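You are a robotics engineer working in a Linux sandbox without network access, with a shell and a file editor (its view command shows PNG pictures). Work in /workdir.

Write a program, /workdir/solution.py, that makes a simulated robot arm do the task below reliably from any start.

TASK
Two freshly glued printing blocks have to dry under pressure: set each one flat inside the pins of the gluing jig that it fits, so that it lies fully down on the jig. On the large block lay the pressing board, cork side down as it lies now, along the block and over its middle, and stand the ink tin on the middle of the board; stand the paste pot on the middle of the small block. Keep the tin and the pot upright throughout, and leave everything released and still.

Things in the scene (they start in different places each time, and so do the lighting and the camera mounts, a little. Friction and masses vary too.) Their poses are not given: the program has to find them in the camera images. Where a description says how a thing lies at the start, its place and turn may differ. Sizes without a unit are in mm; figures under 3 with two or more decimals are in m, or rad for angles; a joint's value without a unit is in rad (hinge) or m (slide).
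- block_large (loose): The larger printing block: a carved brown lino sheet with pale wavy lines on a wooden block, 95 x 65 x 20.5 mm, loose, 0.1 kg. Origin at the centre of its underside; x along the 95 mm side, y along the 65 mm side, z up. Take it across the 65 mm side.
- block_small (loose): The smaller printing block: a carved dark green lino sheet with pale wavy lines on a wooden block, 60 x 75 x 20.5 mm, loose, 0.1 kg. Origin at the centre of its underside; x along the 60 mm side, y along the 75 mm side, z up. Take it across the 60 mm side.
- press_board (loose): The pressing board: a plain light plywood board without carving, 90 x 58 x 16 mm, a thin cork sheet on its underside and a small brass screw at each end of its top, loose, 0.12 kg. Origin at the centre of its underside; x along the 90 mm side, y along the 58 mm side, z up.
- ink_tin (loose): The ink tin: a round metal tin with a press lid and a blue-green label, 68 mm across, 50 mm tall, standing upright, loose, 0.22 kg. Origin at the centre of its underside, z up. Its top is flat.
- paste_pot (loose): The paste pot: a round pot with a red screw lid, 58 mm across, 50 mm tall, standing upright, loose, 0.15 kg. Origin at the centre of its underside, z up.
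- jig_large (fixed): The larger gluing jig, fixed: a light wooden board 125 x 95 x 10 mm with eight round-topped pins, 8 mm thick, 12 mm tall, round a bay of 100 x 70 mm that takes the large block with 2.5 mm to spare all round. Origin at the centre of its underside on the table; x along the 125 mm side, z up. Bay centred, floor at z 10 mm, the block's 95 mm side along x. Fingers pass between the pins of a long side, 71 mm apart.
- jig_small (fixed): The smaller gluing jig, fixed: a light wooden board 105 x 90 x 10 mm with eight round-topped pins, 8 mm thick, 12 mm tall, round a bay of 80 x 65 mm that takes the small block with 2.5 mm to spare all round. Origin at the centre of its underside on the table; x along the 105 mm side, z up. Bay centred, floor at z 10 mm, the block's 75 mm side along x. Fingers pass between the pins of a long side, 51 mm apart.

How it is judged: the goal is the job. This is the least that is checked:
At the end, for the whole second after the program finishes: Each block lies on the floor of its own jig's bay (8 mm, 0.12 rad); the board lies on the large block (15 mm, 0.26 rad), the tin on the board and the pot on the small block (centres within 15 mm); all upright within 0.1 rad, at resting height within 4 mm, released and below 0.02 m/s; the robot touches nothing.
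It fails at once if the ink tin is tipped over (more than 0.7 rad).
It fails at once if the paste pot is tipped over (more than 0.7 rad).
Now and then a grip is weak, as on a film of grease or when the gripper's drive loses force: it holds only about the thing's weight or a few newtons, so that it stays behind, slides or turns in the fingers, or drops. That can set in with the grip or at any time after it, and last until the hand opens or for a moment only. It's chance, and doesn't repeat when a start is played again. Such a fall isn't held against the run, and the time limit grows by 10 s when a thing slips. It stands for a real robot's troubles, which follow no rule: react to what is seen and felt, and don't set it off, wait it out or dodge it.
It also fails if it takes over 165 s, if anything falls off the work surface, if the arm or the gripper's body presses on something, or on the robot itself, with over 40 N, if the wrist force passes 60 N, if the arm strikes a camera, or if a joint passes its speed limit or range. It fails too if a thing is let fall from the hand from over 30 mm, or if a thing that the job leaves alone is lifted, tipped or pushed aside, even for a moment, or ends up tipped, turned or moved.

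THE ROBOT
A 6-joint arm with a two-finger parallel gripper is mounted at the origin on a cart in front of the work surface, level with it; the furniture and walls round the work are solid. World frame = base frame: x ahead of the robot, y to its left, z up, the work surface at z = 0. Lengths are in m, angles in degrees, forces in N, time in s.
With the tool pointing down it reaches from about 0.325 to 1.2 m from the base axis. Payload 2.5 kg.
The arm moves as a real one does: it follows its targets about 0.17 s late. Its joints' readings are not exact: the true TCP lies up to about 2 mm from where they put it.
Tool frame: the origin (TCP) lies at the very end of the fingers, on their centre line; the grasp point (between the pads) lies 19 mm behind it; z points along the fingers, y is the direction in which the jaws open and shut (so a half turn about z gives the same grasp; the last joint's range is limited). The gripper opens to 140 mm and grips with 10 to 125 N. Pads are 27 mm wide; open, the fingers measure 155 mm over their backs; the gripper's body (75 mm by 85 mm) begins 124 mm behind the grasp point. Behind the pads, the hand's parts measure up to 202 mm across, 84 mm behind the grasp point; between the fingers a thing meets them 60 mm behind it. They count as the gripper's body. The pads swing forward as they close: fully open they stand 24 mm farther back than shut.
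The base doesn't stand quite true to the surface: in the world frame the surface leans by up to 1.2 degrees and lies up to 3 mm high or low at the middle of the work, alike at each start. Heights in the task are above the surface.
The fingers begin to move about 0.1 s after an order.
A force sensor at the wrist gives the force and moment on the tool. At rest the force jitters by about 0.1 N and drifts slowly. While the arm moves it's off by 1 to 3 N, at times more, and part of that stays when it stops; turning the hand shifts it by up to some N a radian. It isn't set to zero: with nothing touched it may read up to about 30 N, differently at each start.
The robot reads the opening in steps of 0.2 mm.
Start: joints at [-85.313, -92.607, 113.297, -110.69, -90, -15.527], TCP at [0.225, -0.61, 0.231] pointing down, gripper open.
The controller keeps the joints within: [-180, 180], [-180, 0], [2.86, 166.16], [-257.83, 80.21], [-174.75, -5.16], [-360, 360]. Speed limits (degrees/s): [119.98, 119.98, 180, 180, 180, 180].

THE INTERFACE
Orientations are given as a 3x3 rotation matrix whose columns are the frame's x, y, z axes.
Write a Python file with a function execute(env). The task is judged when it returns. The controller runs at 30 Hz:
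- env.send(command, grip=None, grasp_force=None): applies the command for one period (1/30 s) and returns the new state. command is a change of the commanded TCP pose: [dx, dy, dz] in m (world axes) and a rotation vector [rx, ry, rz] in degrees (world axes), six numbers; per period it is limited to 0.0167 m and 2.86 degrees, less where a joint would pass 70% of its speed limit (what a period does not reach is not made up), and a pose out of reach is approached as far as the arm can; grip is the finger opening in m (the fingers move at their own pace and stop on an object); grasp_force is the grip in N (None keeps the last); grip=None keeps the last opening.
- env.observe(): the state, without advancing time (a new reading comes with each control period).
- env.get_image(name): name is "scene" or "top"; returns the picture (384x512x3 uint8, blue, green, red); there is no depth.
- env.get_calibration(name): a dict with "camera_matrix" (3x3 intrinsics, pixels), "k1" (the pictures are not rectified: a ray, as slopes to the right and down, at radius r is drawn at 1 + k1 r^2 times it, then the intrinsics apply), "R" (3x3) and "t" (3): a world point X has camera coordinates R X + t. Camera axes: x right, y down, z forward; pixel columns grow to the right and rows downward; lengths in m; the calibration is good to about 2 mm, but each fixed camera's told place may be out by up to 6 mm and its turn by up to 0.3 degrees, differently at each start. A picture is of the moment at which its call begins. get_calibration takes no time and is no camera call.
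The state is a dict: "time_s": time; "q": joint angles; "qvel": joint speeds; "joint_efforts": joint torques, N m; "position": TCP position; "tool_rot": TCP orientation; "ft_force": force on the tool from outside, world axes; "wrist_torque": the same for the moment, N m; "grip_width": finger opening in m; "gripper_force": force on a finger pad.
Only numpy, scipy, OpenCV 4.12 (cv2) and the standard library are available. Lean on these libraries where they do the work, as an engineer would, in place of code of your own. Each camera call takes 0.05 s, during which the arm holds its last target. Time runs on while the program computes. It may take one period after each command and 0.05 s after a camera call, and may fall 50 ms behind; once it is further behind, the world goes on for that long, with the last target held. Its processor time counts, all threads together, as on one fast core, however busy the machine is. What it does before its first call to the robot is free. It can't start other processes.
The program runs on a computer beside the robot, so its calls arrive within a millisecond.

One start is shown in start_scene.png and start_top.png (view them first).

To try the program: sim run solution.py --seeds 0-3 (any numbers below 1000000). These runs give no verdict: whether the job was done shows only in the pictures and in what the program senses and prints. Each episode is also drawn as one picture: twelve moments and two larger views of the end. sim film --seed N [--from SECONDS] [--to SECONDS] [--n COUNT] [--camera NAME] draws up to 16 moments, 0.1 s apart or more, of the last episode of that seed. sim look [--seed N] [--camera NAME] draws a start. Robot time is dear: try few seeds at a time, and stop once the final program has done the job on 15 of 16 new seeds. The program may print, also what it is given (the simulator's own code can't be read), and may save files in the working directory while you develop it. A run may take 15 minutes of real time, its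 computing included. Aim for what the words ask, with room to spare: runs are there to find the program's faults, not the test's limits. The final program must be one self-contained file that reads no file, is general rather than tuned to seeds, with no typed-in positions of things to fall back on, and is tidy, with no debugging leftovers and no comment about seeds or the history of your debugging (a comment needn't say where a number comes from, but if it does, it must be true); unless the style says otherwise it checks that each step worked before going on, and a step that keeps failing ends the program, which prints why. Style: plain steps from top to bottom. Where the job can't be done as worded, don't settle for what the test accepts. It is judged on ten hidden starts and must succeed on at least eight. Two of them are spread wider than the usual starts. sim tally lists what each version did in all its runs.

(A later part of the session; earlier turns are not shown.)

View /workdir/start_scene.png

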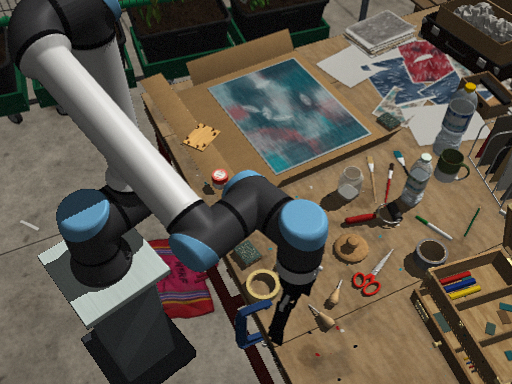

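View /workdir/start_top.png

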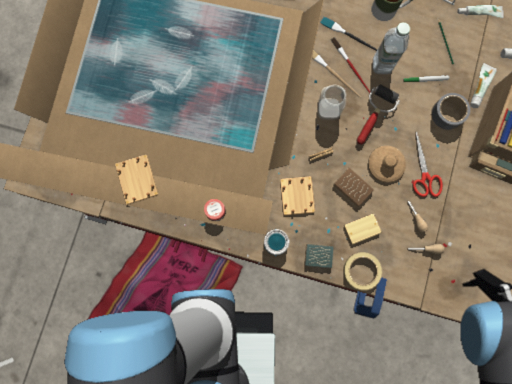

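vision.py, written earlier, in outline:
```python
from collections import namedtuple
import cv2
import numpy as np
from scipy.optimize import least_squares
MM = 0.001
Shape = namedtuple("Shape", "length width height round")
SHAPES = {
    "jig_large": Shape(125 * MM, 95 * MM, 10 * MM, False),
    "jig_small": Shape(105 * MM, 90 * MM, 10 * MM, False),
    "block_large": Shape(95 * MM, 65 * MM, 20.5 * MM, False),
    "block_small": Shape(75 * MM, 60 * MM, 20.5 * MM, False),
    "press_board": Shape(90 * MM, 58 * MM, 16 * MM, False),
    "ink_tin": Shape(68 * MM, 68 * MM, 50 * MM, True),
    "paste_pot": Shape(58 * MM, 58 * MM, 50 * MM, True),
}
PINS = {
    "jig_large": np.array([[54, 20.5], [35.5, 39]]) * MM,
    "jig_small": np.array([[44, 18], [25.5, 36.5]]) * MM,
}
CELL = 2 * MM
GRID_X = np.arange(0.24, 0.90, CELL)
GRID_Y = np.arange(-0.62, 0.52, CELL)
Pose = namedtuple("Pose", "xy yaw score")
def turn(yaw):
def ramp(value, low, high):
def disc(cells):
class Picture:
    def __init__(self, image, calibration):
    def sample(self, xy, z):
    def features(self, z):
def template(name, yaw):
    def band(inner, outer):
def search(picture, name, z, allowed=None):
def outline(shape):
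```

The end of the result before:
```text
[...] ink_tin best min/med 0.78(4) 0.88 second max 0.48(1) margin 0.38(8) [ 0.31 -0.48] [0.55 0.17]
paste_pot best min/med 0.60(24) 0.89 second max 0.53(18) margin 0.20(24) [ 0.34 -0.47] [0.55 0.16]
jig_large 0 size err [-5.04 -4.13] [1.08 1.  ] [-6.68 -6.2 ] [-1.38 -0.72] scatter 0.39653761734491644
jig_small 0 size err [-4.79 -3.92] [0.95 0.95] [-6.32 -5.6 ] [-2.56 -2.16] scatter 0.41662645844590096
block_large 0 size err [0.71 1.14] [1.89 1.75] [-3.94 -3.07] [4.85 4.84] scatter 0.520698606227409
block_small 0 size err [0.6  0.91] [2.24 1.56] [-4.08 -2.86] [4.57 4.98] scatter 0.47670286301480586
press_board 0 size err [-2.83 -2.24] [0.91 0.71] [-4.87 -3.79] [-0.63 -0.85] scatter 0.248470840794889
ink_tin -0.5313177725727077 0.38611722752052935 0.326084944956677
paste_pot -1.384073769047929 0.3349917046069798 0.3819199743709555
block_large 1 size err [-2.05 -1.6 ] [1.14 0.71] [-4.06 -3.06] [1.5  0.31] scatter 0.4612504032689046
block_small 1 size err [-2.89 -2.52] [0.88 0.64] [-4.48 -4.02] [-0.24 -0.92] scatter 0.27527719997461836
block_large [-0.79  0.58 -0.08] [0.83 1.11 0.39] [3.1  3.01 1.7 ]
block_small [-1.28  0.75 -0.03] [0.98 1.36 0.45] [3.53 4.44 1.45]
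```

```bash
cd /workdir; sed -i 's/^MODE=0/MODE=1/' vision.py; cat > arm.py <<'E'

from scipy.spatial.transform import Rotation
RATE=30
class Arm:
    def __init__(self, env):
        self.env=env; self.state=env.observe()
        self.position=self.state["position"].copy(); self.rotation=Rotation.from_matrix(self.state["tool_rot"]); self.log=[]
    def step(self, position=None, rotation=None, **grip):
        position=self.position if position is None else position
        rotation=self.rotation if rotation is None else rotation
        self.state=self.env.send([*(position-self.position),*(rotation*self.rotation.inv()).as_rotvec(degrees=True)],**grip)
        self.position,self.rotation=np.array(position),rotation
        self.log.append(dict(self.state,cmd=self.position))
    def wait(self,s,**g):
        for _ in range(round(s*RATE)): self.step(**g)
    def move(self,position,rotation=None,speed=.4):
        p0,r0=self.position,self.rotation
        rv=np.zeros(3) if rotation is None else (rotation*r0.inv()).as_rotvec()
        d=np.linalg.norm(position-p0)
        n=int(RATE*max(1.57*d/speed,1.57*np.linalg.norm(rv)/1.1,np.sqrt(5*d/1.5)))+1
        for s in (1-np.cos(np.pi*np.arange(1,n+1)/n))/2:
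            self.step(p0+s*(position-p0),Rotation.from_rotvec(s*rv)*r0)
    def touch(self,d,travel,speed,thr=5):
        self.wait(.4);f0=self.state['ft_force'].copy();p0=self.position;i0=len(self.log)
        while (self.position-p0)@d<travel:
            self.step(self.position+d*speed/RATE)
            if (f0-self.state['ft_force'])@d>thr:break
        p=self.state['position'].copy()
        self.step(p-d*.002);self.wait(.4)
        self.touches.append((i0,len(self.log),d,f0))
        return p
def down(yaw):
    return Rotation.from_euler('z',yaw)*Rotation.from_euler('x',np.pi)
E
cat > e1.py <<'E'
import pickle
def execute(env):
    np.set_printoptions(precision=4,suppress=True)
    a=Arm(env);a.touches=[]
    pic=Picture(np.mean([env.get_image('top') for _ in range(3)],0,dtype=np.float32),env.get_calibration('top'))
    out={}
    Z=np.array([0,0,1.])
    for n in ('jig_small','jig_large'):
        p=refine(pic,n,.01,search(pic,n,.01));print(n,p,env.observe()['time_s'])
        a.step(grip=0.,grasp_force=60)
        R=down(p.yaw+np.pi/2*(-1));W=lambda l,z:np.r_[p.xy+turn(p.yaw)@l,z]
        a.move(np.r_[p.xy,.15],R);a.move(np.r_[p.xy,.028]);a.wait(.5);print('err',a.state['position']-a.position,a.state['grip_width'],a.state['q'])
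        f=a.touch(-Z,.03,.01);print('floor',f)
        z=f[2]+.004
        ps,pl=PINS[n]
        for sgn in (1,-1):
            a.move(W([sgn*(ps[0]-.004-.0075-.014),ps[1]],z))
            t=a.touch(np.r_[turn(p.yaw)@[sgn,0],0],.03,.012);l=turn(p.yaw).T@(t[:2]-p.xy);print('x',sgn,l,ps[0]-.004-abs(l[0]));out[sgn]=l[0]
        cx=(out[1]+out[-1])/2
        for sgn in (1,-1):
            a.move(W([cx-pl[0],sgn*(pl[1]-.004-.0135-.012)],z))
            t=a.touch(np.r_[turn(p.yaw)@[0,sgn],0],.028,.008);l=turn(p.yaw).T@(t[:2]-p.xy);print('y',sgn,l,pl[1]-.004-abs(l[1]))
        if n=='jig_large':
            for l in ([.03,0],[-.03,0]):
                a.move(W(l,z+.002));print('floor',a.touch(-Z,.02,.005))
            a.move(W([cx,0],z+.004));a.wait(1,grip=.07);print('floor70',a.touch(-Z,.02,.005),a.state['grip_width'])
        a.move(np.r_[a.position[:2],.15])
    pickle.dump((a.log,a.touches,pic.image,pic.cal),open('data/e1.pkl','wb'))
E
cat vision.py arm.py e1.py > t1.py; time sim run t1.py --seeds 1
```

```text
seed 1: stopped at 9.67 s: the force at the wrist passed 60 N (9.67 s, 1.0 s of it while the program computed)
  peaks (forces smoothed over 0.04 s; joint_speed as a share of its limit): {'wrist_N': 60.06, 'joint_speed': 0.3}
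  printed:
    jig_small Pose(xy=array([ 0.6452, -0.2996]), yaw=np.float64(-0.06540338260477649), score=0.9298450350761414) 1.15
    err [-0.  0.  0.] 0.0 [ -39.0671  -75.85    118.5113 -132.6568  -89.9986   54.6816]
    floor [ 0.6453 -0.2997  0.0062]
    x 1 [0.0207 0.0181] 0.01929487530936159
seed 1 drawn, picture: /workdir/pics/film_3_1.png
1 run

real	0m18.632s
user	0m0.034s
sys	0m0.000s
```

View /workdir/pics/film_3_1.png

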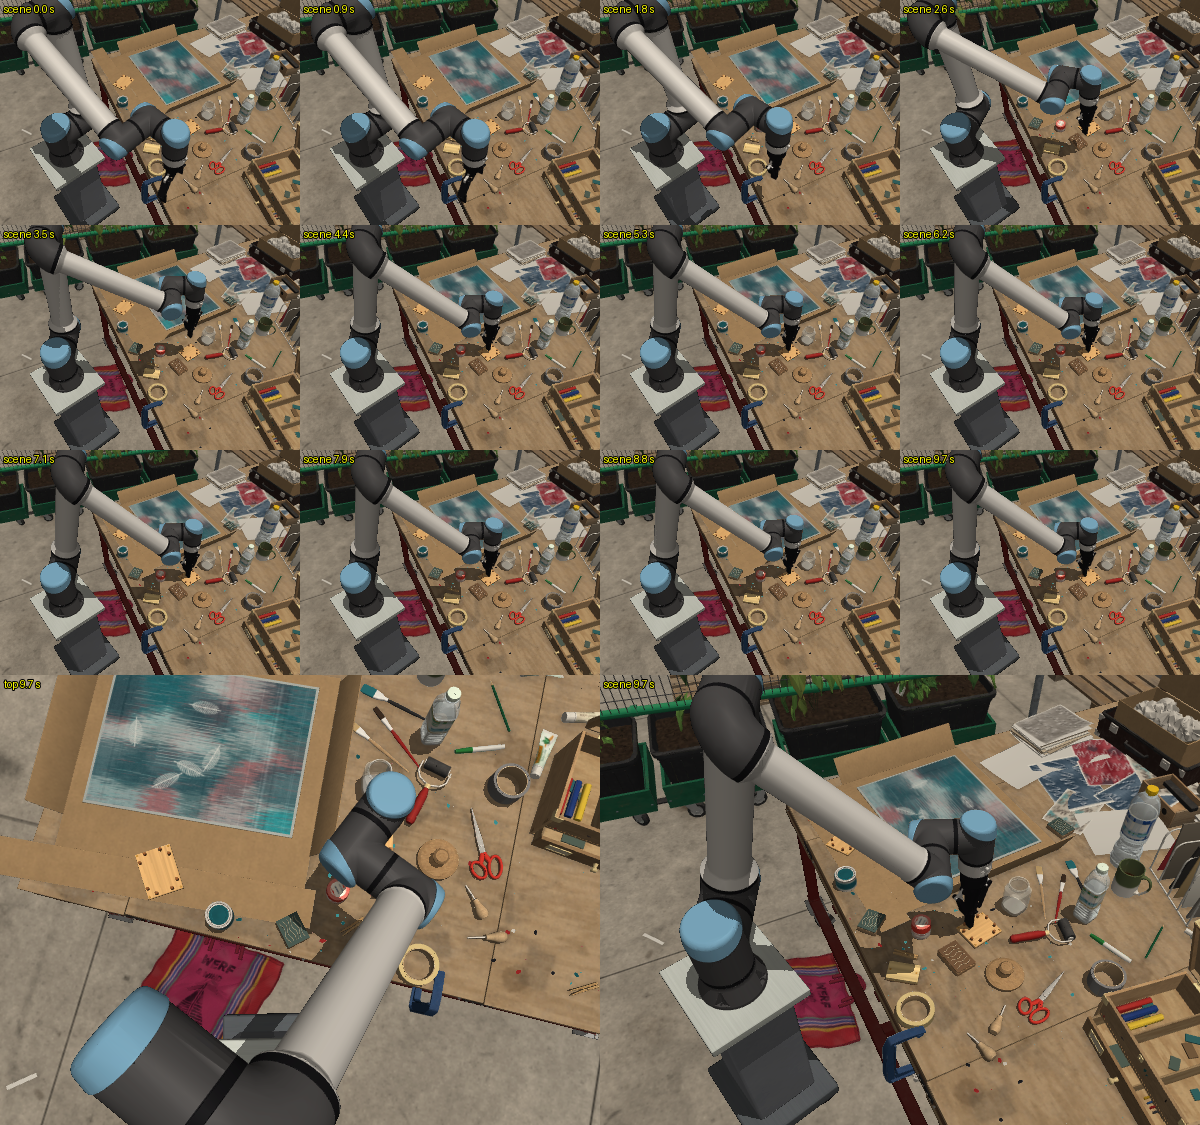

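```bash
cd /workdir; python3 - <<'E'
s=open('arm.py').read()
s=s.replace("        self.log.append(dict(self.state,cmd=self.position))\n","""        self.log.append(dict(self.state,cmd=self.position))
        s=self.state;LOG.write(' '.join('%.5f'%v for v in [s['time_s'],*self.position,*s['position'],*s['ft_force'],*s['wrist_torque'],s['grip_width'],s['gripper_force']])+'\\n');LOG.flush()
""").replace("RATE=30","RATE=30\nLOG=open('data/log.txt','w')")
open('arm.py','w').write(s)
E
cat vision.py arm.py e1.py > t1.py; sim run t1.py --seeds 1 | head -3; cat > pl.py <<'E'
import numpy as np,sys
np.set_printoptions(precision=2,suppress=True,linewidth=200)
d=np.loadtxt(sys.argv[4] if len(sys.argv)>4 else 'data/log.txt');d[:,1:7]*=1e3;d[:,13]*=1e3;d[:,7:13]-=d[0,7:13]
for r in d[(d[:,0]>float(sys.argv[1]))&(d[:,0]<float(sys.argv[2]))][::int(sys.argv[3])]: print(' '.join('%7.2f'%v for v in r))
E
python3 pl.py 1 6.5 6; python3 pl.py 6.5 10 1
```

```text
seed 1: stopped at 9.60 s: the force at the wrist passed 60 N (9.6 s, 0.93 s of it while the program computed)
  peaks (forces smoothed over 0.04 s; joint_speed as a share of its limit): {'wrist_N': 60.06, 'joint_speed': 0.3}
  printed:
   1.12  224.59 -609.99  231.21  224.59 -609.98  231.22    0.00    0.00    0.00    0.00    0.00    0.00  139.92    0.00
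   1.32  233.94 -603.09  229.40  226.09 -608.93  230.95   -0.59   -0.46    0.28   -0.07    0.09    0.01  109.23    0.00
   1.52  261.13 -583.02  224.15  239.62 -599.05  228.30   -0.66   -1.06    0.29   -0.08    0.12    0.01   59.31    0.00
   1.72  303.77 -551.55  215.92  269.89 -577.02  222.55   -1.44   -0.87   -0.25   -0.07    0.09    0.00    9.39    0.00
   1.92  358.06 -511.49  205.44  314.81 -544.20  213.89   -0.27   -0.16    1.24   -0.05    0.06    0.02    0.00    0.00
   2.12  419.17 -466.39  193.64  370.37 -503.60  203.22   -1.08    0.65   -0.51   -0.03    0.05    0.01    0.00    0.00
   2.32  481.69 -420.26  181.57  431.61 -458.62  191.35    1.29    0.24    0.76   -0.01   -0.00    0.02    0.00    0.00
   2.52  540.04 -377.20  170.30  493.04 -413.24  179.61   -0.45    0.63    1.85    0.02   -0.02    0.02    0.00    0.00
   2.72  589.05 -341.03  160.84  549.25 -371.45  168.71    0.36   -1.27    0.91    0.05   -0.06    0.04    0.00    0.00
   2.92  624.36 -314.98  154.02  595.40 -337.01  159.77   -0.69   -0.35   -0.13    0.07   -0.08    0.04    0.00    0.00
   3.12  642.84 -301.34  150.45  627.33 -313.03  153.53    0.72   -0.21    0.07    0.09   -0.11    0.04    0.00    0.00
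   3.32  645.19 -299.61  143.35  642.27 -301.79  150.35   -0.23    0.26    0.13    0.07   -0.08    0.04    0.00    0.00
   3.52  645.19 -299.61   98.54  645.33 -300.11  133.80   -2.26   -0.37    1.71    0.01   -0.02    0.03    0.00    0.00
   3.72  645.19 -299.61   45.87  645.70 -300.02   86.98   -0.19   -0.07   -0.09   -0.00   -0.02    0.03    0.00    0.00
   3.92  645.19 -299.61   28.00  645.07 -299.54   42.40   -1.70    0.20   -2.78    0.01   -0.01    0.04    0.00    0.00
   4.12  645.19 -299.61   28.00  644.97 -299.45   29.30   -0.28   -0.19   -0.18    0.00   -0.02    0.04    0.00    0.00
   4.32  645.19 -299.61   28.00  645.16 -299.59   28.13   -0.45   -0.20    0.00   -0.01   -0.01    0.05    0.00    0.00
   4.52  645.19 -299.61   28.00  645.22 -299.59   28.03   -0.49   -0.17   -0.01    0.00   -0.01    0.05    0.00    0.00
   4.72  645.19 -299.61   28.00  645.16 -299.57   28.00   -0.60   -0.11   -0.06    0.01   -0.01    0.04    0.00    0.00
   4.92  645.19 -299.61   26.67  645.20 -299.61   27.82   -0.58   -0.13   -0.02    0.01   -0.00    0.04    0.00    0.00
   5.12  645.19 -299.61   24.67  645.21 -299.61   26.28   -0.50   -0.20    0.16    0.00   -0.01    0.04    0.00    0.00
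   5.32  645.19 -299.61   22.67  645.17 -299.58   24.29   -0.68   -0.18    0.30    0.01   -0.01    0.04    0.00    0.00
   5.52  645.19 -299.61   20.67  645.21 -299.64   22.34   -0.56   -0.21    0.37   -0.00   -0.01    0.05    0.00    0.00
   5.72  645.19 -299.61   18.67  645.20 -299.60   20.33   -0.77   -0.13   -0.17    0.00   -0.00    0.03    0.00    0.00
   5.92  645.19 -299.61   16.67  645.18 -299.59   18.28   -0.77   -0.08   -0.09    0.00   -0.00    0.04    0.00    0.00
   6.12  645.19 -299.61   14.67  645.17 -299.62   16.30   -0.49    0.04    0.04    0.01   -0.01    0.03    0.00    0.00
   6.32  645.19 -299.61   12.67  645.16 -299.59   14.25   -0.77   -0.17   -0.20   -0.01   -0.01    0.04    0.00    0.00
   6.52  645.19 -299.61   10.67  645.19 -299.62   12.34   -0.55   -0.34    0.06    0.01   -0.01    0.04    0.00    0.00
   6.55  645.19 -299.61   10.33  645.16 -299.61   11.96   -0.50    0.10    0.21    0.01   -0.00    0.03    0.00    0.00
   6.58  645.19 -299.61   10.00  645.16 -299.59   11.62   -0.58   -0.14    0.17    0.00   -0.01    0.04    0.00    0.00
   6.62  645.19 -299.61    9.67  645.17 -299.59   11.31   -0.53   -0.06   -0.11    0.00   -0.01    0.04    0.00    0.00
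   6.65  645.19 -299.61    9.33  645.20 -299.60   10.97   -0.48   -0.30    0.11   -0.00   -0.01    0.04    0.00    0.00
   6.68  645.19 -299.61    9.00  645.20 -299.60   10.66   -0.75   -0.39    0.06    0.00   -0.01    0.04    0.00    0.00
   6.72  645.19 -299.61    8.67  645.19 -299.60   10.30   -0.77   -0.55    0.23    0.00   -0.00    0.04    0.00    0.00
   6.75  645.19 -299.61    8.33  645.18 -299.59    9.96   -0.37   -0.15    0.17   -0.00   -0.00    0.04    0.00    0.00
   6.78  645.19 -299.61    8.00  645.22 -299.61    9.66   -0.76   -0.10   -0.04    0.00   -0.01    0.03    0.00    0.00
   6.82  645.19 -299.61    7.67  645.18 -299.62    9.30   -0.48   -0.09   -0.32    0.01   -0.01    0.04    0.00    0.00
   6.85  645.19 -299.61    7.33  645.18 -299.61    8.96   -0.49    0.02   -0.11    0.01   -0.00    0.04    0.00    0.00
   6.88  645.19 -299.61    7.00  645.19 -299.58    8.63   -0.37   -0.06   -0.02    0.01   -0.01    0.04    0.00    0.00
   6.92  645.19 -299.61    6.67  645.20 -299.60    8.29   -0.82    0.04   -0.09   -0.00   -0.00    0.04    0.00    0.00
   6.95  645.19 -299.61    6.33  645.18 -299.60    7.99   -0.76    0.00    0.12    0.01   -0.01    0.04    0.00    0.00
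   6.98  645.19 -299.61    6.00  645.20 -299.61    7.66   -0.51   -0.19    0.03    0.00   -0.01    0.04    0.00    0.00
   7.02  645.19 -299.61    5.67  645.16 -299.63    7.28   -0.42   -0.21    0.12    0.00   -0.00    0.05    0.00    0.00
   7.05  645.19 -299.61    5.33  645.17 -299.59    6.96   -0.24   -0.23   -0.13    0.00   -0.00    0.05    0.00    0.00
   7.08  645.19 -299.61    5.00  645.20 -299.60    6.65   -0.50   -0.19    0.26    0.00   -0.00    0.04    0.00    0.00
   7.12  645.19 -299.61    4.67  645.20 -299.57    6.32   -1.50    0.51    3.89    0.14    0.24    0.04    0.00    2.15
   7.15  645.19 -299.61    4.33  645.29 -299.69    6.15   -6.57    4.62   16.89    1.79    2.23    0.07    0.00    8.31
   7.18  645.29 -299.69    8.15  645.34 -299.70    6.08  -11.46    7.42   26.46    2.93    3.95    0.06    0.00   13.14
   7.22  645.29 -299.69    8.15  645.39 -299.73    6.13  -11.40    7.64   25.08    2.95    4.04    0.08    0.00   12.50
   7.25  645.29 -299.69    8.15  645.30 -299.64    6.33   -3.42    1.82    4.47    0.81    1.04    0.06    0.00    2.23
   7.28  645.29 -299.69    8.15  645.23 -299.69    6.61   -0.52   -0.56   -0.28   -0.01   -0.01    0.05    0.00    0.00
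   7.32  645.29 -299.69    8.15  645.24 -299.66    6.93   -0.71   -0.49    0.11   -0.00   -0.01    0.04    0.00    0.00
   7.35  645.29 -299.69    8.15  645.28 -299.65    7.26   -0.90   -0.41    0.26    0.01   -0.01    0.04    0.00    0.00
   7.38  645.29 -299.69    8.15  645.27 -299.70    7.54   -0.69   -0.31    0.27    0.01   -0.01    0.04    0.00    0.00
   7.42  645.29 -299.69    8.15  645.31 -299.74    7.75   -0.61   -0.33    0.11   -0.00   -0.00    0.04    0.00    0.00
   7.45  645.29 -299.69    8.15  645.34 -299.72    7.91   -0.45   -0.24    0.26   -0.01   -0.01    0.03    0.00    0.00
   7.48  645.29 -299.69    8.15  645.34 -299.69    7.99   -0.63   -0.19    0.16    0.01    0.00    0.04    0.00    0.00
   7.52  645.29 -299.69    8.15  645.29 -299.68    8.02   -0.70   -0.20    0.12   -0.00   -0.01    0.04    0.00    0.00
   7.55  645.29 -299.69    8.15  645.30 -299.69    8.09   -0.64   -0.26    0.05    0.00   -0.02    0.04    0.00    0.00
   7.58  645.29 -299.69    8.15  645.28 -299.66    8.11   -0.68   -0.24    0.11   -0.01   -0.01    0.03    0.00    0.00
   7.62  645.88 -299.18    8.21  645.29 -299.69    8.13   -0.70   -0.14   -0.06    0.01   -0.01    0.04    0.00    0.00
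   7.65  647.57 -297.72    8.39  645.28 -299.67    8.13   -0.75   -0.40    0.05   -0.02    0.01    0.04    0.00    0.00
   7.68  650.17 -295.48    8.65  645.44 -299.57    8.17   -1.04   -0.95    0.18   -0.06    0.06    0.04    0.00    0.00
   7.72  653.36 -292.73    8.98  645.89 -299.17    8.21   -1.16   -0.81    0.22   -0.08    0.10    0.04    0.00    0.00
   7.75  656.75 -289.81    9.33  646.78 -298.36    8.30   -1.64   -1.56    0.53   -0.10    0.12    0.04    0.00    0.00
   7.78  659.94 -287.06    9.65  648.19 -297.13    8.43   -1.55   -1.56    0.52   -0.10    0.11    0.04    0.00    0.00
   7.82  662.54 -284.82    9.92  650.16 -295.47    8.62   -1.88   -0.47    1.12   -0.07    0.08    0.04    0.00    0.00
   7.85  664.24 -283.36   10.09  652.48 -293.52    8.88   -1.57    0.19   -0.17   -0.03    0.03    0.04    0.00    0.00
   7.88  664.82 -282.85   10.15  654.95 -291.43    9.14   -0.38    0.22   -0.26    0.01   -0.02    0.04    0.00    0.00
   7.92  664.82 -282.85   10.15  657.36 -289.38    9.40   -0.77   -0.24    0.62    0.06   -0.08    0.04    0.00    0.00
   7.95  664.82 -282.85   10.15  659.45 -287.61    9.64    0.81    0.59    0.60    0.09   -0.11    0.04    0.00    0.00
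   7.98  664.82 -282.85   10.15  661.05 -286.19    9.83   -0.14    0.33    0.68    0.07   -0.11    0.05    0.00    0.00
   8.02  664.82 -282.85   10.15  662.25 -285.16    9.95   -0.26    0.70    0.57    0.07   -0.09    0.05    0.00    0.00
   8.05  664.82 -282.85   10.15  663.04 -284.43   10.03   -0.54    0.59   -0.26    0.06   -0.07    0.04    0.00    0.00
   8.08  664.82 -282.85   10.15  663.68 -283.97   10.10   -0.45    0.13    0.21    0.02   -0.06    0.04    0.00    0.00
   8.12  664.82 -282.85   10.15  664.06 -283.57   10.12   -0.35    0.10    0.19    0.03   -0.03    0.04    0.00    0.00
   8.15  664.82 -282.85   10.15  664.25 -283.32   10.10   -0.30   -0.23    0.15    0.02   -0.03    0.03    0.00    0.00
   8.18  664.82 -282.85   10.15  664.46 -283.17   10.13   -0.33   -0.09   -0.03    0.01   -0.02    0.03    0.00    0.00
   8.22  664.82 -282.85   10.15  664.58 -283.06   10.12   -0.44    0.06   -0.15    0.01   -0.01    0.04    0.00    0.00
   8.25  664.82 -282.85   10.15  664.63 -282.97   10.11   -0.63   -0.14   -0.02    0.01   -0.02    0.03    0.00    0.00
   8.28  664.82 -282.85   10.15  664.68 -282.91   10.15   -0.64   -0.06    0.10   -0.00   -0.02    0.04    0.00    0.00
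   8.32  665.22 -282.88   10.15  664.71 -282.91   10.14   -0.68   -0.20    0.06    0.00   -0.00    0.04    0.00    0.00
   8.35  665.62 -282.91   10.15  664.80 -282.89   10.16   -0.69   -0.19    0.06   -0.01    0.00    0.04    0.00    0.00
   8.38  666.02 -282.93   10.15  664.84 -282.86   10.14   -0.73   -0.20    0.26    0.01    0.00    0.04    0.00    0.00
   8.42  666.42 -282.96   10.15  665.02 -282.86   10.16   -0.63   -0.16    0.30    0.01    0.00    0.03    0.00    0.00
   8.45  666.82 -282.98   10.15  665.26 -282.90   10.15   -0.46   -0.11   -0.10    0.01    0.01    0.04    0.00    0.00
   8.48  667.22 -283.01   10.15  665.52 -282.88   10.16   -0.55   -0.03   -0.16    0.00    0.00    0.03    0.00    0.00
   8.52  667.62 -283.04   10.15  665.84 -282.94   10.14   -0.85   -0.12    0.14    0.00   -0.00    0.04    0.00    0.00
   8.55  668.02 -283.06   10.15  666.17 -282.93   10.13   -0.71    0.01    0.06   -0.01    0.01    0.04    0.00    0.00
   8.58  668.42 -283.09   10.15  666.52 -282.97   10.17   -1.03    0.01   -0.01    0.01    0.19    0.04   -0.00    0.29
   8.62  668.82 -283.12   10.15  666.82 -282.97   10.12   -3.41    0.06    0.52    0.03    1.01    0.07   -0.00    1.45
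   8.65  669.21 -283.14   10.15  667.03 -282.94   10.04   -5.75   -0.08    1.94    0.03    1.78    0.09   -0.00    2.53
   8.68  665.03 -282.81   10.04  667.27 -282.98    9.99   -7.99   -0.02    3.39    0.07    2.62    0.10   -0.00    3.73
   8.72  665.03 -282.81   10.04  667.36 -283.01    9.96   -8.44    0.11    4.50    0.16    2.92    0.12   -0.00    4.35
   8.75  665.03 -282.81   10.04  667.01 -283.05    9.94   -5.68   -0.18    3.72    0.06    1.89    0.08   -0.00    2.76
   8.78  665.03 -282.81   10.04  666.64 -283.01    9.97   -2.52   -0.41    1.75   -0.07    0.72    0.06   -0.00    1.02
   8.82  665.03 -282.81   10.04  666.34 -282.99   10.07   -0.58   -0.39    0.20   -0.00   -0.00    0.04   -0.00    0.01
   8.85  665.03 -282.81   10.04  666.02 -282.91   10.06   -0.58   -0.35    0.10   -0.00    0.01    0.04   -0.00    0.00
   8.88  665.03 -282.81   10.04  665.74 -282.91   10.09   -0.76   -0.33    0.06    0.01    0.01    0.04   -0.00    0.00
   8.92  665.03 -282.81   10.04  665.50 -282.86   10.08   -0.97   -0.10   -0.09    0.01    0.01    0.04   -0.00    0.00
   8.95  665.03 -282.81   10.04  665.38 -282.85   10.11   -0.70   -0.19   -0.06   -0.01   -0.00    0.04   -0.00    0.00
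   8.98  665.03 -282.81   10.04  665.27 -282.82   10.05   -0.69   -0.14    0.03    0.00   -0.00    0.04   -0.00    0.00
   9.02  665.03 -282.81   10.04  665.16 -282.82   10.06   -0.61   -0.22   -0.10    0.01   -0.00    0.04   -0.00    0.00
   9.05  665.03 -282.81   10.04  665.12 -282.80   10.05   -0.51   -0.21   -0.05    0.01   -0.00    0.04   -0.00    0.00
   9.08  665.03 -282.81   10.04  665.09 -282.83   10.07   -0.59   -0.21   -0.05    0.01    0.01    0.03   -0.00    0.00
   9.12  664.28 -282.76   10.04  665.07 -282.80   10.04   -0.56   -0.23    0.05   -0.01   -0.01    0.04   -0.00    0.00
   9.15  662.09 -282.62   10.05  665.05 -282.83   10.07   -0.32   -0.18    0.04   -0.01   -0.03    0.05   -0.00    0.00
   9.18  658.63 -282.40   10.06  664.84 -282.80   10.04    0.09   -0.19    0.09   -0.01   -0.09    0.05   -0.00    0.00
   9.22  654.18 -282.12   10.08  664.31 -282.80   10.09    0.56   -0.20    0.36   -0.01   -0.15    0.03   -0.00    0.00
   9.25  649.11 -281.79   10.09  663.11 -282.74   10.09    1.02   -0.10    0.28   -0.01   -0.16    0.04   -0.00    0.00
   9.28  643.83 -281.46   10.11  661.05 -282.58   10.05    0.91   -0.09    0.19    0.00   -0.17    0.03   -0.00    0.00
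   9.32  638.76 -281.13   10.12  658.37 -282.44   10.08    0.73   -0.22   -0.30   -0.01   -0.17    0.05   -0.00    0.00
   9.35  634.31 -280.85   10.14  654.97 -282.27   10.13   -0.06   -0.85    0.14   -0.01   -0.13    0.04   -0.00    0.00
   9.38  630.85 -280.62   10.15  651.04 -282.01   10.11   -1.00   -0.44   -0.02   -0.00   -0.07    0.04   -0.00    0.00
   9.42  628.66 -280.48   10.15  646.89 -281.77   10.12   -0.84    0.24   -0.34   -0.00   -0.00    0.04   -0.00    0.00
   9.45  627.90 -280.44   10.15  642.77 -281.48   10.13   -1.45    0.51   -0.14    0.01    0.06    0.05   -0.00    0.00
   9.48  627.90 -280.44   10.15  639.00 -281.21   10.14   -1.57    0.21   -0.38    0.01    0.12    0.06    0.00    0.00
   9.52  627.90 -280.44   10.15  636.27 -281.01   10.26   24.26   -1.85  -13.74   -0.76   -9.33   -0.18   -0.00   13.28
   9.55  627.90 -280.44   10.15  635.18 -280.92   10.67   43.23   -3.31  -32.04   -1.55  -15.80   -0.33   -0.23   21.89
   9.58  627.90 -280.44   10.15  634.59 -280.98   11.02   54.87   -5.08  -41.94   -2.26  -19.99   -0.43   -0.23   27.58
```

```bash
cd /workdir; sed -i 's/thr=5/thr=2.5/; s/self.step(p-d\*.002);self.wait(.4)/self.step(p-d*.004);self.wait(.2)/' arm.py; cat > e1.py <<'E'
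import pickle
def execute(env):
    np.set_printoptions(precision=4,suppress=True)
    a=Arm(env);a.touches=[]
    pic=Picture(np.mean([env.get_image('top') for _ in range(3)],0,dtype=np.float32),env.get_calibration('top'))
    Z=np.array([0,0,1.])
    for n in ('jig_small','jig_large'):
        p=refine(pic,n,.01,search(pic,n,.01));print(n,p,env.observe()['time_s'])
        a.step(grip=0.,grasp_force=60)
        a.move(np.r_[p.xy,.15],down(p.yaw-3*np.pi/4));a.move(np.r_[p.xy,.026])
        f=a.touch(-Z,.03,.01);print('floor',f)
        z=f[2]+.004;c=p.xy.copy()
        for sy in (-1,1):
            a.move(np.r_[c,z],down(p.yaw+sy*np.pi/4-np.pi/2))
            d=turn(p.yaw)@[1,sy]/2**.5;m=turn(p.yaw)@(PINS[n].mean(0)*[1,sy]);r=[]
            for s in (1,-1):
                a.move(np.r_[c+s*(m-d*(.0115+.014)),z])
                t=a.touch(np.r_[s*d,0],.03,.015);r.append((t[:2]-c-s*m)@d)
            print('offset',(r[0]+r[1])/2,'reach',(r[1]-r[0])/2);c=c+d*(r[0]+r[1])/2
        print('shift',c-p.xy)
        if n=='jig_large':
            a.move(np.r_[c,z],down(p.yaw))
            for l in ([.03,0],[-.03,0]):
                a.move(np.r_[c+turn(p.yaw)@l,z]);print('floor',a.touch(-Z,.02,.004))
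            a.move(np.r_[c,z]);print('floor',a.touch(-Z,.02,.004))
            for w in (.06,.075):
                a.wait(.6,grip=w);print('floor',w,a.touch(-Z,.02,.005),a.state['grip_width'])
        a.move(np.r_[a.position[:2],.15])
    a.step(grip=0)
    for xy in ([.7,.15],[.55,-.05],[.45,.35]):
        a.move(np.r_[xy,.1]);a.move(np.r_[xy,.014]);print('table',a.touch(-Z,.03,.008));a.move(np.r_[xy,.1])
E
cat vision.py arm.py e1.py > t1.py; sim run t1.py --seeds 1
```

```text
seed 1: ran (65.31 s, 1.89 s of it while the program computed)
  peaks (forces smoothed over 0.04 s; joint_speed as a share of its limit): {'wrist_N': 23.72, 'joint_speed': 0.48}
  printed:
    jig_small Pose(xy=array([ 0.6452, -0.2996]), yaw=np.float64(-0.06540338260477649), score=0.9298450350761414) 1.175
    floor [ 0.6453 -0.2997  0.0062]
    offset 0.010691764706408487 reach 0.010858077975324166
    offset -0.0020079763465577233 reach 0.011003577327760512
    shift [ 0.0055 -0.0094]
    jig_large Pose(xy=array([0.573 , 0.2617]), yaw=np.float64(0.31000991145518975), score=0.8143086433410645) 19.1417
    floor [0.573  0.2617 0.013 ]
    offset 0.007212311064368966 reach 0.01086933193239147
    offset -0.0055176200416314205 reach 0.01099968116662051
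    shift [ 0.0039 -0.0082]
    floor [0.6054 0.2627 0.0126]
    floor [0.5483 0.2444 0.0134]
    floor [0.5769 0.2535 0.013 ]
    floor 0.06 [0.5769 0.2535 0.0105] 0.059998
    floor 0.075 [0.5769 0.2535 0.0085] 0.075112
    table [0.7    0.15   0.0073]
    table [ 0.55   -0.05    0.0039]
    table [ 0.45    0.35   -0.0148]
seed 1 drawn, picture: /workdir/pics/film_5_1.png
1 run
```

```bash
cd /workdir; python3 - <<'E'
import numpy as np
d=np.loadtxt('data/log.txt');d[:,7:13]-=d[0,7:13]
df=np.linalg.norm(d[4:,7:10]-d[:-4,7:10],axis=1)
i=0
while i<len(df):
    if df[i]>2.5 and np.linalg.norm(d[i+4,4:7]-d[i+3,4:7])<.001:
        print('%.2f'%d[i+4,0],(d[i+4,4:7]*1e3).round(1),df[i-1:i+5].round(1),d[i+3:i+9,14].round(1));i+=15
    i+=1
E
python3 -c "
import cv2
cv2.imwrite('/tmp/a.png',cv2.resize(cv2.imread('looks/1.png')[60:300,0:330],None,fx=5,fy=5,interpolation=cv2.INTER_CUBIC))"
```

View /workdir/pics/film_5_1.png

```text
6.54 [ 645.3 -299.7    6.2] [ 1.  15.7 28.4 21.9  1.7 16. ] [ 0.5  6.9 12.5  9.7  0.   0. ]
9.34 [ 678.  -328.9   10.1] [2.  5.  8.1 8.7 3.6 5.1] [1.  2.3 3.7 4.3 1.8 0. ]
10.88 [ 626.5 -286.3   10.2] [0.4 4.4 8.5 9.1 3.4 4.7] [0.5 2.1 3.5 4.2 1.5 0. ]
15.04 [ 678.9 -291.3   10.2] [0.3 2.8 5.5 5.8 1.8 2.8] [0.  1.4 2.9 3.5 1.1 0. ]
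17.34 [ 622.5 -326.6   10.2] [0.5 2.8 6.1 6.2 1.8 2.9] [0.  1.6 3.1 3.7 1.1 0. ]
19.24 [ 625.5 -324.   150. ] [1.6 2.7 2.3 0.6 0.6 1. ] [0. 0. 0. 0. 0. 0.]
24.04 [573.  261.8  13. ] [ 0.2 12.6 28.1 22.3  1.  12.1] [ 0.   6.4 12.5  9.9  0.   0. ]
26.68 [621.4 248.7  16.9] [1.5 4.5 8.  8.2 2.9 4.6] [0.9 2.2 3.5 4.2 1.7 0. ]
28.51 [537.4 268.1  17. ] [0.5 4.6 8.2 8.8 3.4 4.6] [0.4 2.2 3.6 4.3 1.5 0. ]
32.51 [605.3 285.7  17. ] [0.2 3.8 6.8 7.1 2.5 3.5] [0.1 1.7 3.2 3.8 1.2 0. ]
35.11 [548.3 221.3  17. ] [0.2 3.1 7.  6.6 2.1 3.3] [0.  1.5 3.2 3.7 1.1 0. ]
38.48 [605.4 262.7  12.6] [0.4 2.8 7.5 3.6 0.8 3.1] [0.  1.4 3.5 2.  0.  0. ]
40.64 [548.3 244.4  13.4] [0.1 3.5 9.5 4.7 0.8 3.3] [0.  1.7 4.2 2.4 0.  0. ]
42.77 [576.9 253.5  13. ] [0.2 3.  8.2 4.  0.9 3.1] [0.  1.5 3.8 2.2 0.  0. ]
45.48 [576.9 253.5  10.5] [ 1.4  7.4 13.1  8.8  1.8  7.3] [0.6 3.3 6.  4.3 0.  0. ]
48.08 [576.9 253.6   8.6] [0.3 3.4 9.6 6.3 0.9 4. ] [0.  1.7 4.4 3.2 0.  0. ]
51.77 [700.  150.    7.3] [ 0.   4.4 13.9 11.5  0.6  4.3] [0.  2.4 6.2 5.2 0.  0. ]
55.98 [550.  -50.    3.9] [ 0.4  2.8 20.  16.1  0.7  3. ] [0.  1.7 9.2 7.3 0.  0. ]
```

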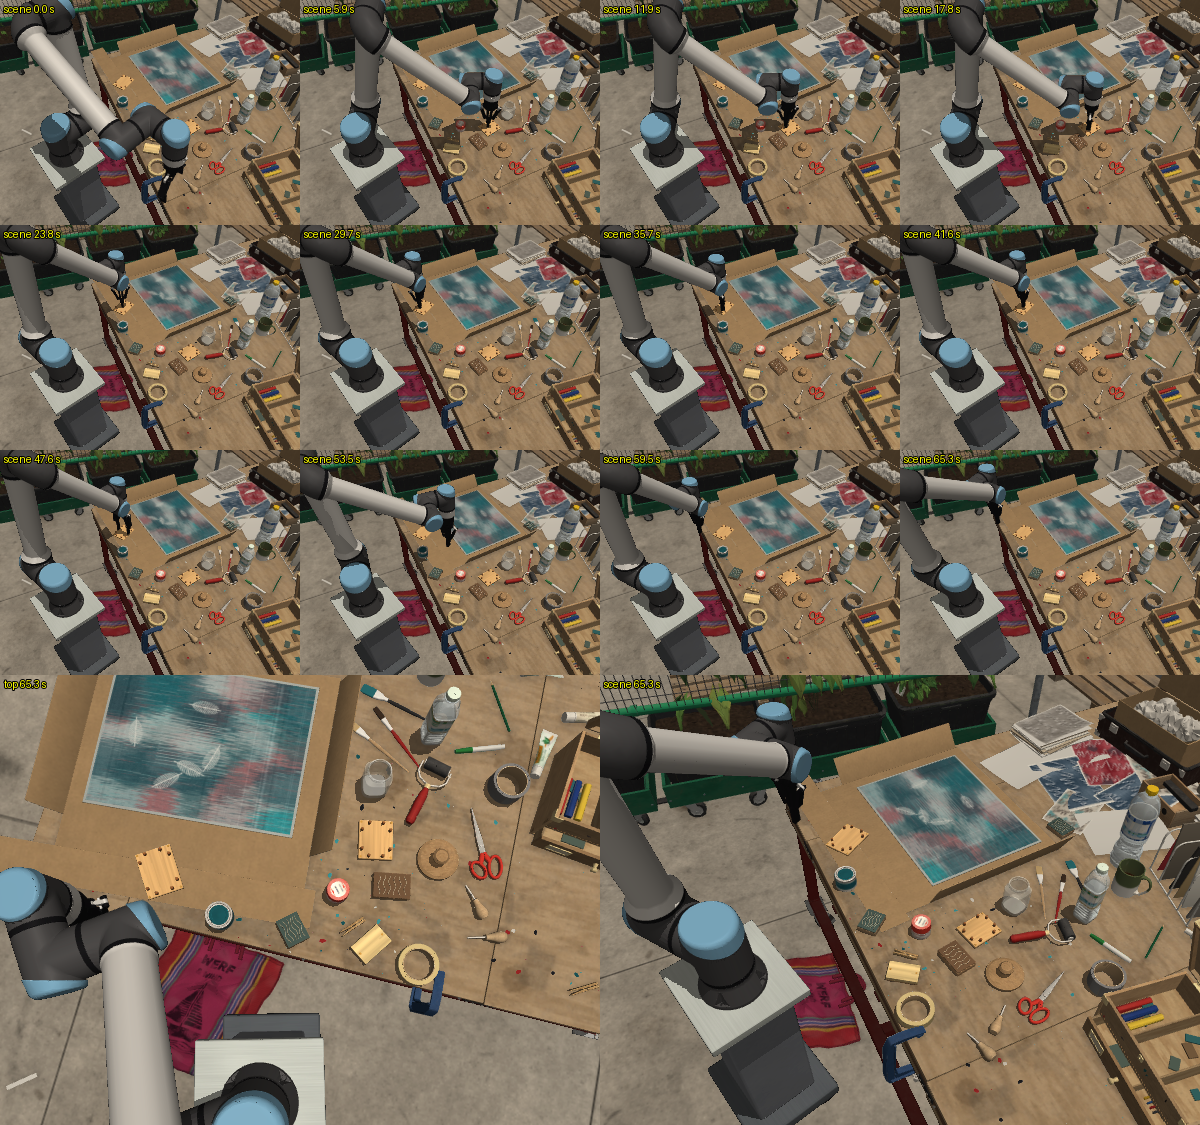

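```bash
cd /workdir; cat > tri.py <<'E'
import pickle,numpy as np
d=pickle.load(open('data/p0.pkl','rb'))
def tri(a,b):
    A=0;B=0
    for n,p in (('top',a),('scene',b)):
        c=d[n+'_cal'];r=c['R'].T@np.linalg.solve(c['camera_matrix'],[*p,1]);r/=np.linalg.norm(r);o=-c['R'].T@c['t'];M=np.eye(3)-np.outer(r,r);A=A+M;B=B+M@o
    return np.linalg.solve(A,B).round(3)
print(tri((291,159.5),(281,190.5)),tri((270,165.5),(274,199.5)))
import cv2
cv2.imwrite('/tmp/a.png',cv2.resize(d['top'][0:330,230:512],None,fx=4,fy=4,interpolation=cv2.INTER_CUBIC))
E
python3 tri.py
```

View /tmp/a.png

```text
[ 0.6   -0.182  0.108] [ 0.611 -0.131  0.007]
```

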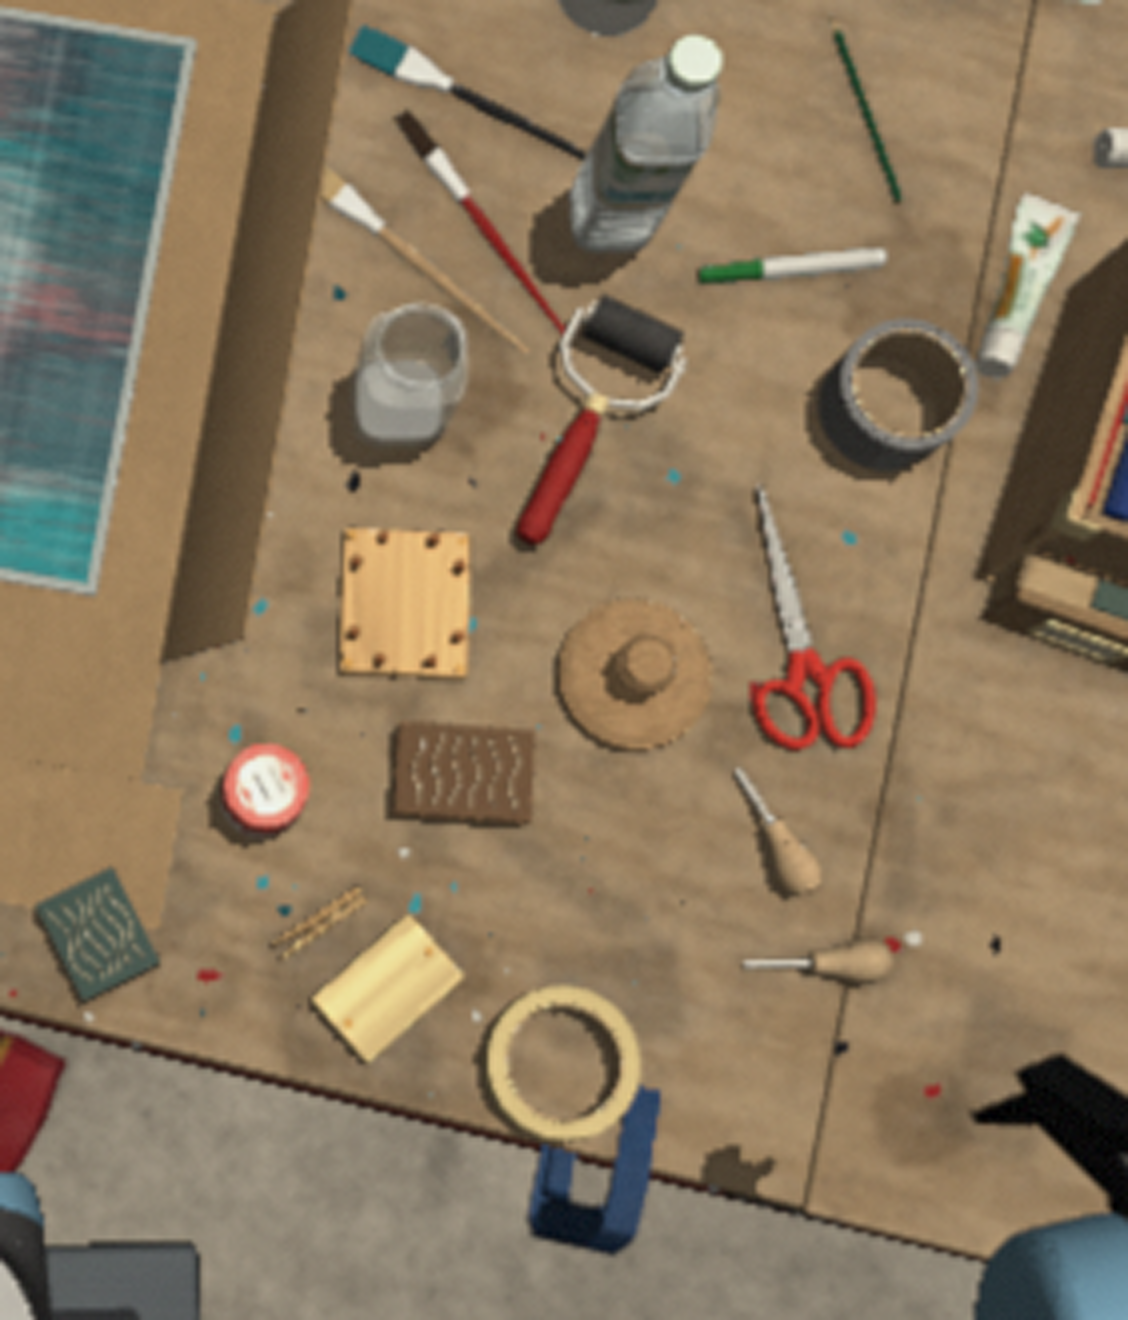

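```bash
cd /workdir; cat > e2.py <<'E'
def execute(env):
    np.set_printoptions(precision=4,suppress=True)
    a=Arm(env);a.touches=[];a.step(grip=0.)
    Z=np.array([0,0,1.])
    a.move(np.r_[.64,-.235,.18],down(0));a.move(np.r_[.64,-.235,.07])
    print(a.touch(np.r_[.17,.985,0],.07,.02))
    a.move(np.r_[.64,-.235,.07]);a.move(np.r_[.64,-.235,.18])
    a.move(np.r_[.49,.0,.18]);a.move(np.r_[.49,0,.012]);print('front flap',a.touch(-Z,.016,.008));a.move(np.r_[.49,0,.1])
    a.move(np.r_[.43,.03,.1]);a.move(np.r_[.43,.03,.012]);print('bare',a.touch(-Z,.016,.008));a.move(np.r_[.43,.03,.1])
E
cat vision.py arm.py e2.py > t1.py; sim run t1.py --seeds 1; python3 -c "
import pickle,numpy as np
from vision import *
R=pickle.load(open('data/det.pkl','rb'))
o=[]
for s,r in enumerate(R):
    for n in ('jig_small','jig_large'):
        p=r[n][0].xy-[.6,-.182]
        if r[n][0].xy[1]<0:o.append((round(np.hypot(min(p@[.985,-.17],0),p@[.17,.985])*1e3),s,n,r[n][0].xy.round(3).tolist(),round(np.degrees(r[n][0].yaw))))
for x in sorted(o)[:20]:print(x)
print({k:v[0].xy for k,v in R[1].items()})"
```

```text
seed 1: ran (17.47 s)
  peaks (forces smoothed over 0.04 s; joint_speed as a share of its limit): {'wrist_N': 34.3, 'joint_speed': 0.31}
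  printed:
    [ 0.6515 -0.1686  0.07  ]
    front flap [ 0.49   -0.      0.0019]
    bare [0.43   0.03   0.0034]
seed 1 drawn, picture: /workdir/pics/film_6_1.png
1 run
(37, 4, 'jig_large', [0.602, -0.22], -15)
(41, 23, 'jig_large', [0.564, -0.202], -20)
(44, 55, 'jig_small', [0.582, -0.222], 20)
(46, 28, 'jig_large', [0.56, -0.204], -20)
(48, 21, 'jig_large', [0.618, -0.234], -20)
(50, 6, 'jig_large', [0.594, -0.232], -5)
(51, 58, 'jig_small', [0.626, -0.238], -15)
(55, 17, 'jig_large', [0.592, -0.236], -5)
(61, 11, 'jig_large', [0.626, -0.248], -20)
(64, 0, 'jig_large', [0.586, -0.244], -20)
(64, 42, 'jig_large', [0.57, -0.238], 5)
(65, 24, 'jig_small', [0.658, -0.258], -20)
(65, 39, 'jig_small', [0.588, -0.246], -10)
(69, 20, 'jig_small', [0.58, -0.248], 20)
(72, 13, 'jig_small', [0.652, -0.264], -20)
(72, 26, 'jig_large', [0.618, -0.258], 10)
(73, 57, 'jig_large', [0.622, -0.26], -5)
(77, 30, 'jig_large', [0.646, -0.268], 0)
(77, 68, 'jig_large', [0.558, -0.246], 5)
(78, 16, 'jig_small', [0.64, -0.268], 15)
{'jig_large': array([0.574, 0.262]), 'jig_small': array([ 0.646, -0.3  ]), 'block_large': array([ 0.522, -0.332]), 'block_small': array([ 0.414, -0.08 ]), 'press_board': array([ 0.376, -0.278]), 'ink_tin': array([0.452, 0.102]), 'paste_pot': array([ 0.51 , -0.196])}
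```

```bash
cd /workdir; python3 pl.py 2 9 5; python3 - <<'E'
import numpy as np
d=np.loadtxt('data/log.txt');f=np.linalg.norm(d[:,7:10]-d[0,7:10],axis=1)
for i in np.where(f>5)[0]:print(d[i,0],d[i,4:7],f[i])
E
```

```text
   2.03  628.91 -245.01  181.37  607.24 -265.12  184.15    0.89    2.49   -0.15    0.05   -0.03   -0.09    0.00    0.00
   2.20  639.09 -235.82  180.11  627.64 -246.39  181.58    1.86    2.90   -1.15    0.07   -0.03   -0.09    0.00    0.00
   2.37  640.00 -235.00  173.37  637.48 -237.34  180.14    1.34    2.24    0.60    0.05   -0.03   -0.10    0.00    0.00
   2.53  640.00 -235.00  138.50  640.02 -235.54  169.02    0.25    2.52    1.76   -0.01    0.05   -0.10    0.00    0.00
   2.70  640.00 -235.00   94.92  640.50 -235.42  135.42    0.73    0.47    1.35   -0.02    0.05   -0.10    0.00    0.00
   2.87  640.00 -235.00   70.75  640.17 -235.17   95.85    0.82    2.42   -1.45   -0.04    0.04   -0.10    0.00    0.00
   3.03  640.00 -235.00   70.00  639.70 -234.82   74.53    0.80    1.44   -1.16   -0.02    0.05   -0.09    0.00    0.00
   3.20  640.00 -235.00   70.00  639.89 -234.96   70.59    0.83    1.65   -0.40   -0.02    0.04   -0.11    0.00    0.00
   3.37  640.23 -233.69   70.00  639.99 -234.98   70.08    0.43    1.45    0.01   -0.05    0.05   -0.10    0.00    0.00
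   3.53  640.79 -230.40   70.00  640.29 -233.30   70.01   -0.02    1.59   -0.19   -0.03    0.05   -0.11    0.00    0.00
   3.70  641.36 -227.12   70.00  640.80 -230.31   69.99    0.48    1.39   -0.47   -0.02    0.05   -0.11    0.00    0.00
   3.87  641.93 -223.84   70.00  641.35 -227.02   69.99    0.36    1.63   -0.40   -0.02    0.05   -0.09    0.00    0.00
   4.03  642.49 -220.55   70.00  641.92 -223.76   70.02    0.44    1.83   -0.30   -0.03    0.06   -0.11    0.00    0.00
   4.20  643.06 -217.27   70.00  642.53 -220.51   70.04    0.50    1.35   -0.06   -0.02    0.05   -0.11    0.00    0.00
   4.37  643.63 -213.99   70.00  643.06 -217.18   69.99    0.74    1.43    0.49   -0.03    0.05   -0.09    0.00    0.00
   4.53  644.19 -210.70   70.00  643.59 -213.90   69.96    0.76    1.58   -0.02   -0.02    0.05   -0.10    0.00    0.00
   4.70  644.76 -207.42   70.00  644.18 -210.61   69.98    0.76    1.15   -0.37   -0.02    0.06   -0.10    0.00    0.00
   4.87  645.33 -204.14   70.00  644.74 -207.33   69.98    0.75    1.63   -0.03   -0.03    0.05   -0.11    0.00    0.00
   5.03  645.89 -200.85   70.00  645.32 -204.07   69.99    0.41    1.37    0.15   -0.02    0.04   -0.10    0.00    0.00
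   5.20  646.46 -197.57   70.00  645.92 -200.80   70.00    0.42    1.64    0.08   -0.04    0.06   -0.11    0.00    0.00
   5.37  647.03 -194.29   70.00  646.46 -197.49   70.01    0.46    1.41   -0.05   -0.03    0.05   -0.11    0.00    0.00
   5.53  647.59 -191.00   70.00  647.04 -194.20   70.00    0.74    1.54    0.20   -0.02    0.05   -0.10    0.00    0.00
   5.70  648.16 -187.72   70.00  647.59 -190.90   69.98    0.36    1.46   -0.30   -0.03    0.06   -0.10    0.00    0.00
   5.87  648.73 -184.44   70.00  648.16 -187.67   70.00    0.69    1.51   -0.04   -0.02    0.05   -0.10    0.00    0.00
   6.03  649.29 -181.15   70.00  648.71 -184.35   69.99    0.46    1.21    0.30   -0.03    0.05   -0.10    0.00    0.00
   6.20  649.86 -177.87   70.00  649.30 -181.09   70.01    0.32    1.85    0.07   -0.03    0.05   -0.09    0.00    0.00
   6.37  650.43 -174.59   70.00  649.85 -177.78   69.99    0.27    1.60   -0.39   -0.02    0.05   -0.10    0.00    0.00
   6.53  650.99 -171.30   70.00  650.43 -174.51   69.99    0.63    1.62   -0.09   -0.03    0.05   -0.11    0.00    0.00
   6.70  651.56 -168.02   70.00  651.01 -171.24   70.03    0.08    0.92    0.17   -0.03    0.05   -0.10    0.00    0.00
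   6.87  650.78 -172.53   70.00  651.58 -167.94   70.04    0.85    1.82   -0.14   -0.03    0.05   -0.10    0.00    0.00
   7.03  650.78 -172.53   70.00  651.08 -170.64   69.97    0.69    1.33   -0.04   -0.07    0.05   -0.10    0.00    0.00
   7.20  648.75 -184.29   70.00  650.66 -173.08   70.01    0.34    2.70   -0.30    0.12    0.02   -0.11    0.00    0.00
   7.37  643.05 -217.32   70.00  648.08 -188.44   70.01   -0.17    2.28    0.52    0.10    0.02   -0.10    0.00    0.00
   7.53  640.00 -235.00   70.00  643.33 -216.82   70.01    0.20    0.26   -0.18   -0.17    0.07   -0.11    0.00    0.00
   7.70  640.00 -235.00   87.75  640.39 -231.83   71.86    0.24    0.56   -1.12   -0.14    0.08   -0.10    0.00    0.00
   7.87  640.00 -235.00  129.54  639.81 -234.43   91.99   -0.34    1.74   -1.62   -0.04    0.05   -0.10    0.00    0.00
   8.03  640.00 -235.00  168.40  640.32 -235.15  130.91   -0.37    2.74   -0.14   -0.03    0.05   -0.10    0.00    0.00
   8.20  639.66 -234.47  180.00  640.60 -235.37  165.72    0.65    2.81    0.87   -0.04    0.04   -0.10    0.00    0.00
   8.37  628.09 -216.35  180.00  638.44 -232.24  178.04    0.88    0.54    0.81   -0.19   -0.05   -0.09    0.00    0.00
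   8.53  602.50 -176.25  180.00  625.62 -212.25  179.81    0.70    0.53   -0.14   -0.21   -0.06   -0.09    0.00    0.00
   8.70  568.57 -123.09  180.00  600.58 -172.43  180.35    1.31    0.63   -1.18   -0.13   -0.01   -0.10    0.00    0.00
   8.87  533.84  -68.69  180.00  567.87 -120.53  180.59    0.03    0.34   -0.37   -0.03    0.04   -0.11    0.00    0.00
11.8667 [ 4.9005e-01 -2.0000e-05  1.9200e-03] 22.192386976729203
11.9 [ 4.9012e-01 -5.0000e-05  1.8500e-03] 41.34331371182286
11.9333 [ 4.9011e-01 -8.0000e-05  1.9200e-03] 32.93676506778709
15.4 [0.43005 0.02998 0.00327] 26.899859605562998
15.4333 [0.43006 0.02996 0.00333] 23.937390984712597
```

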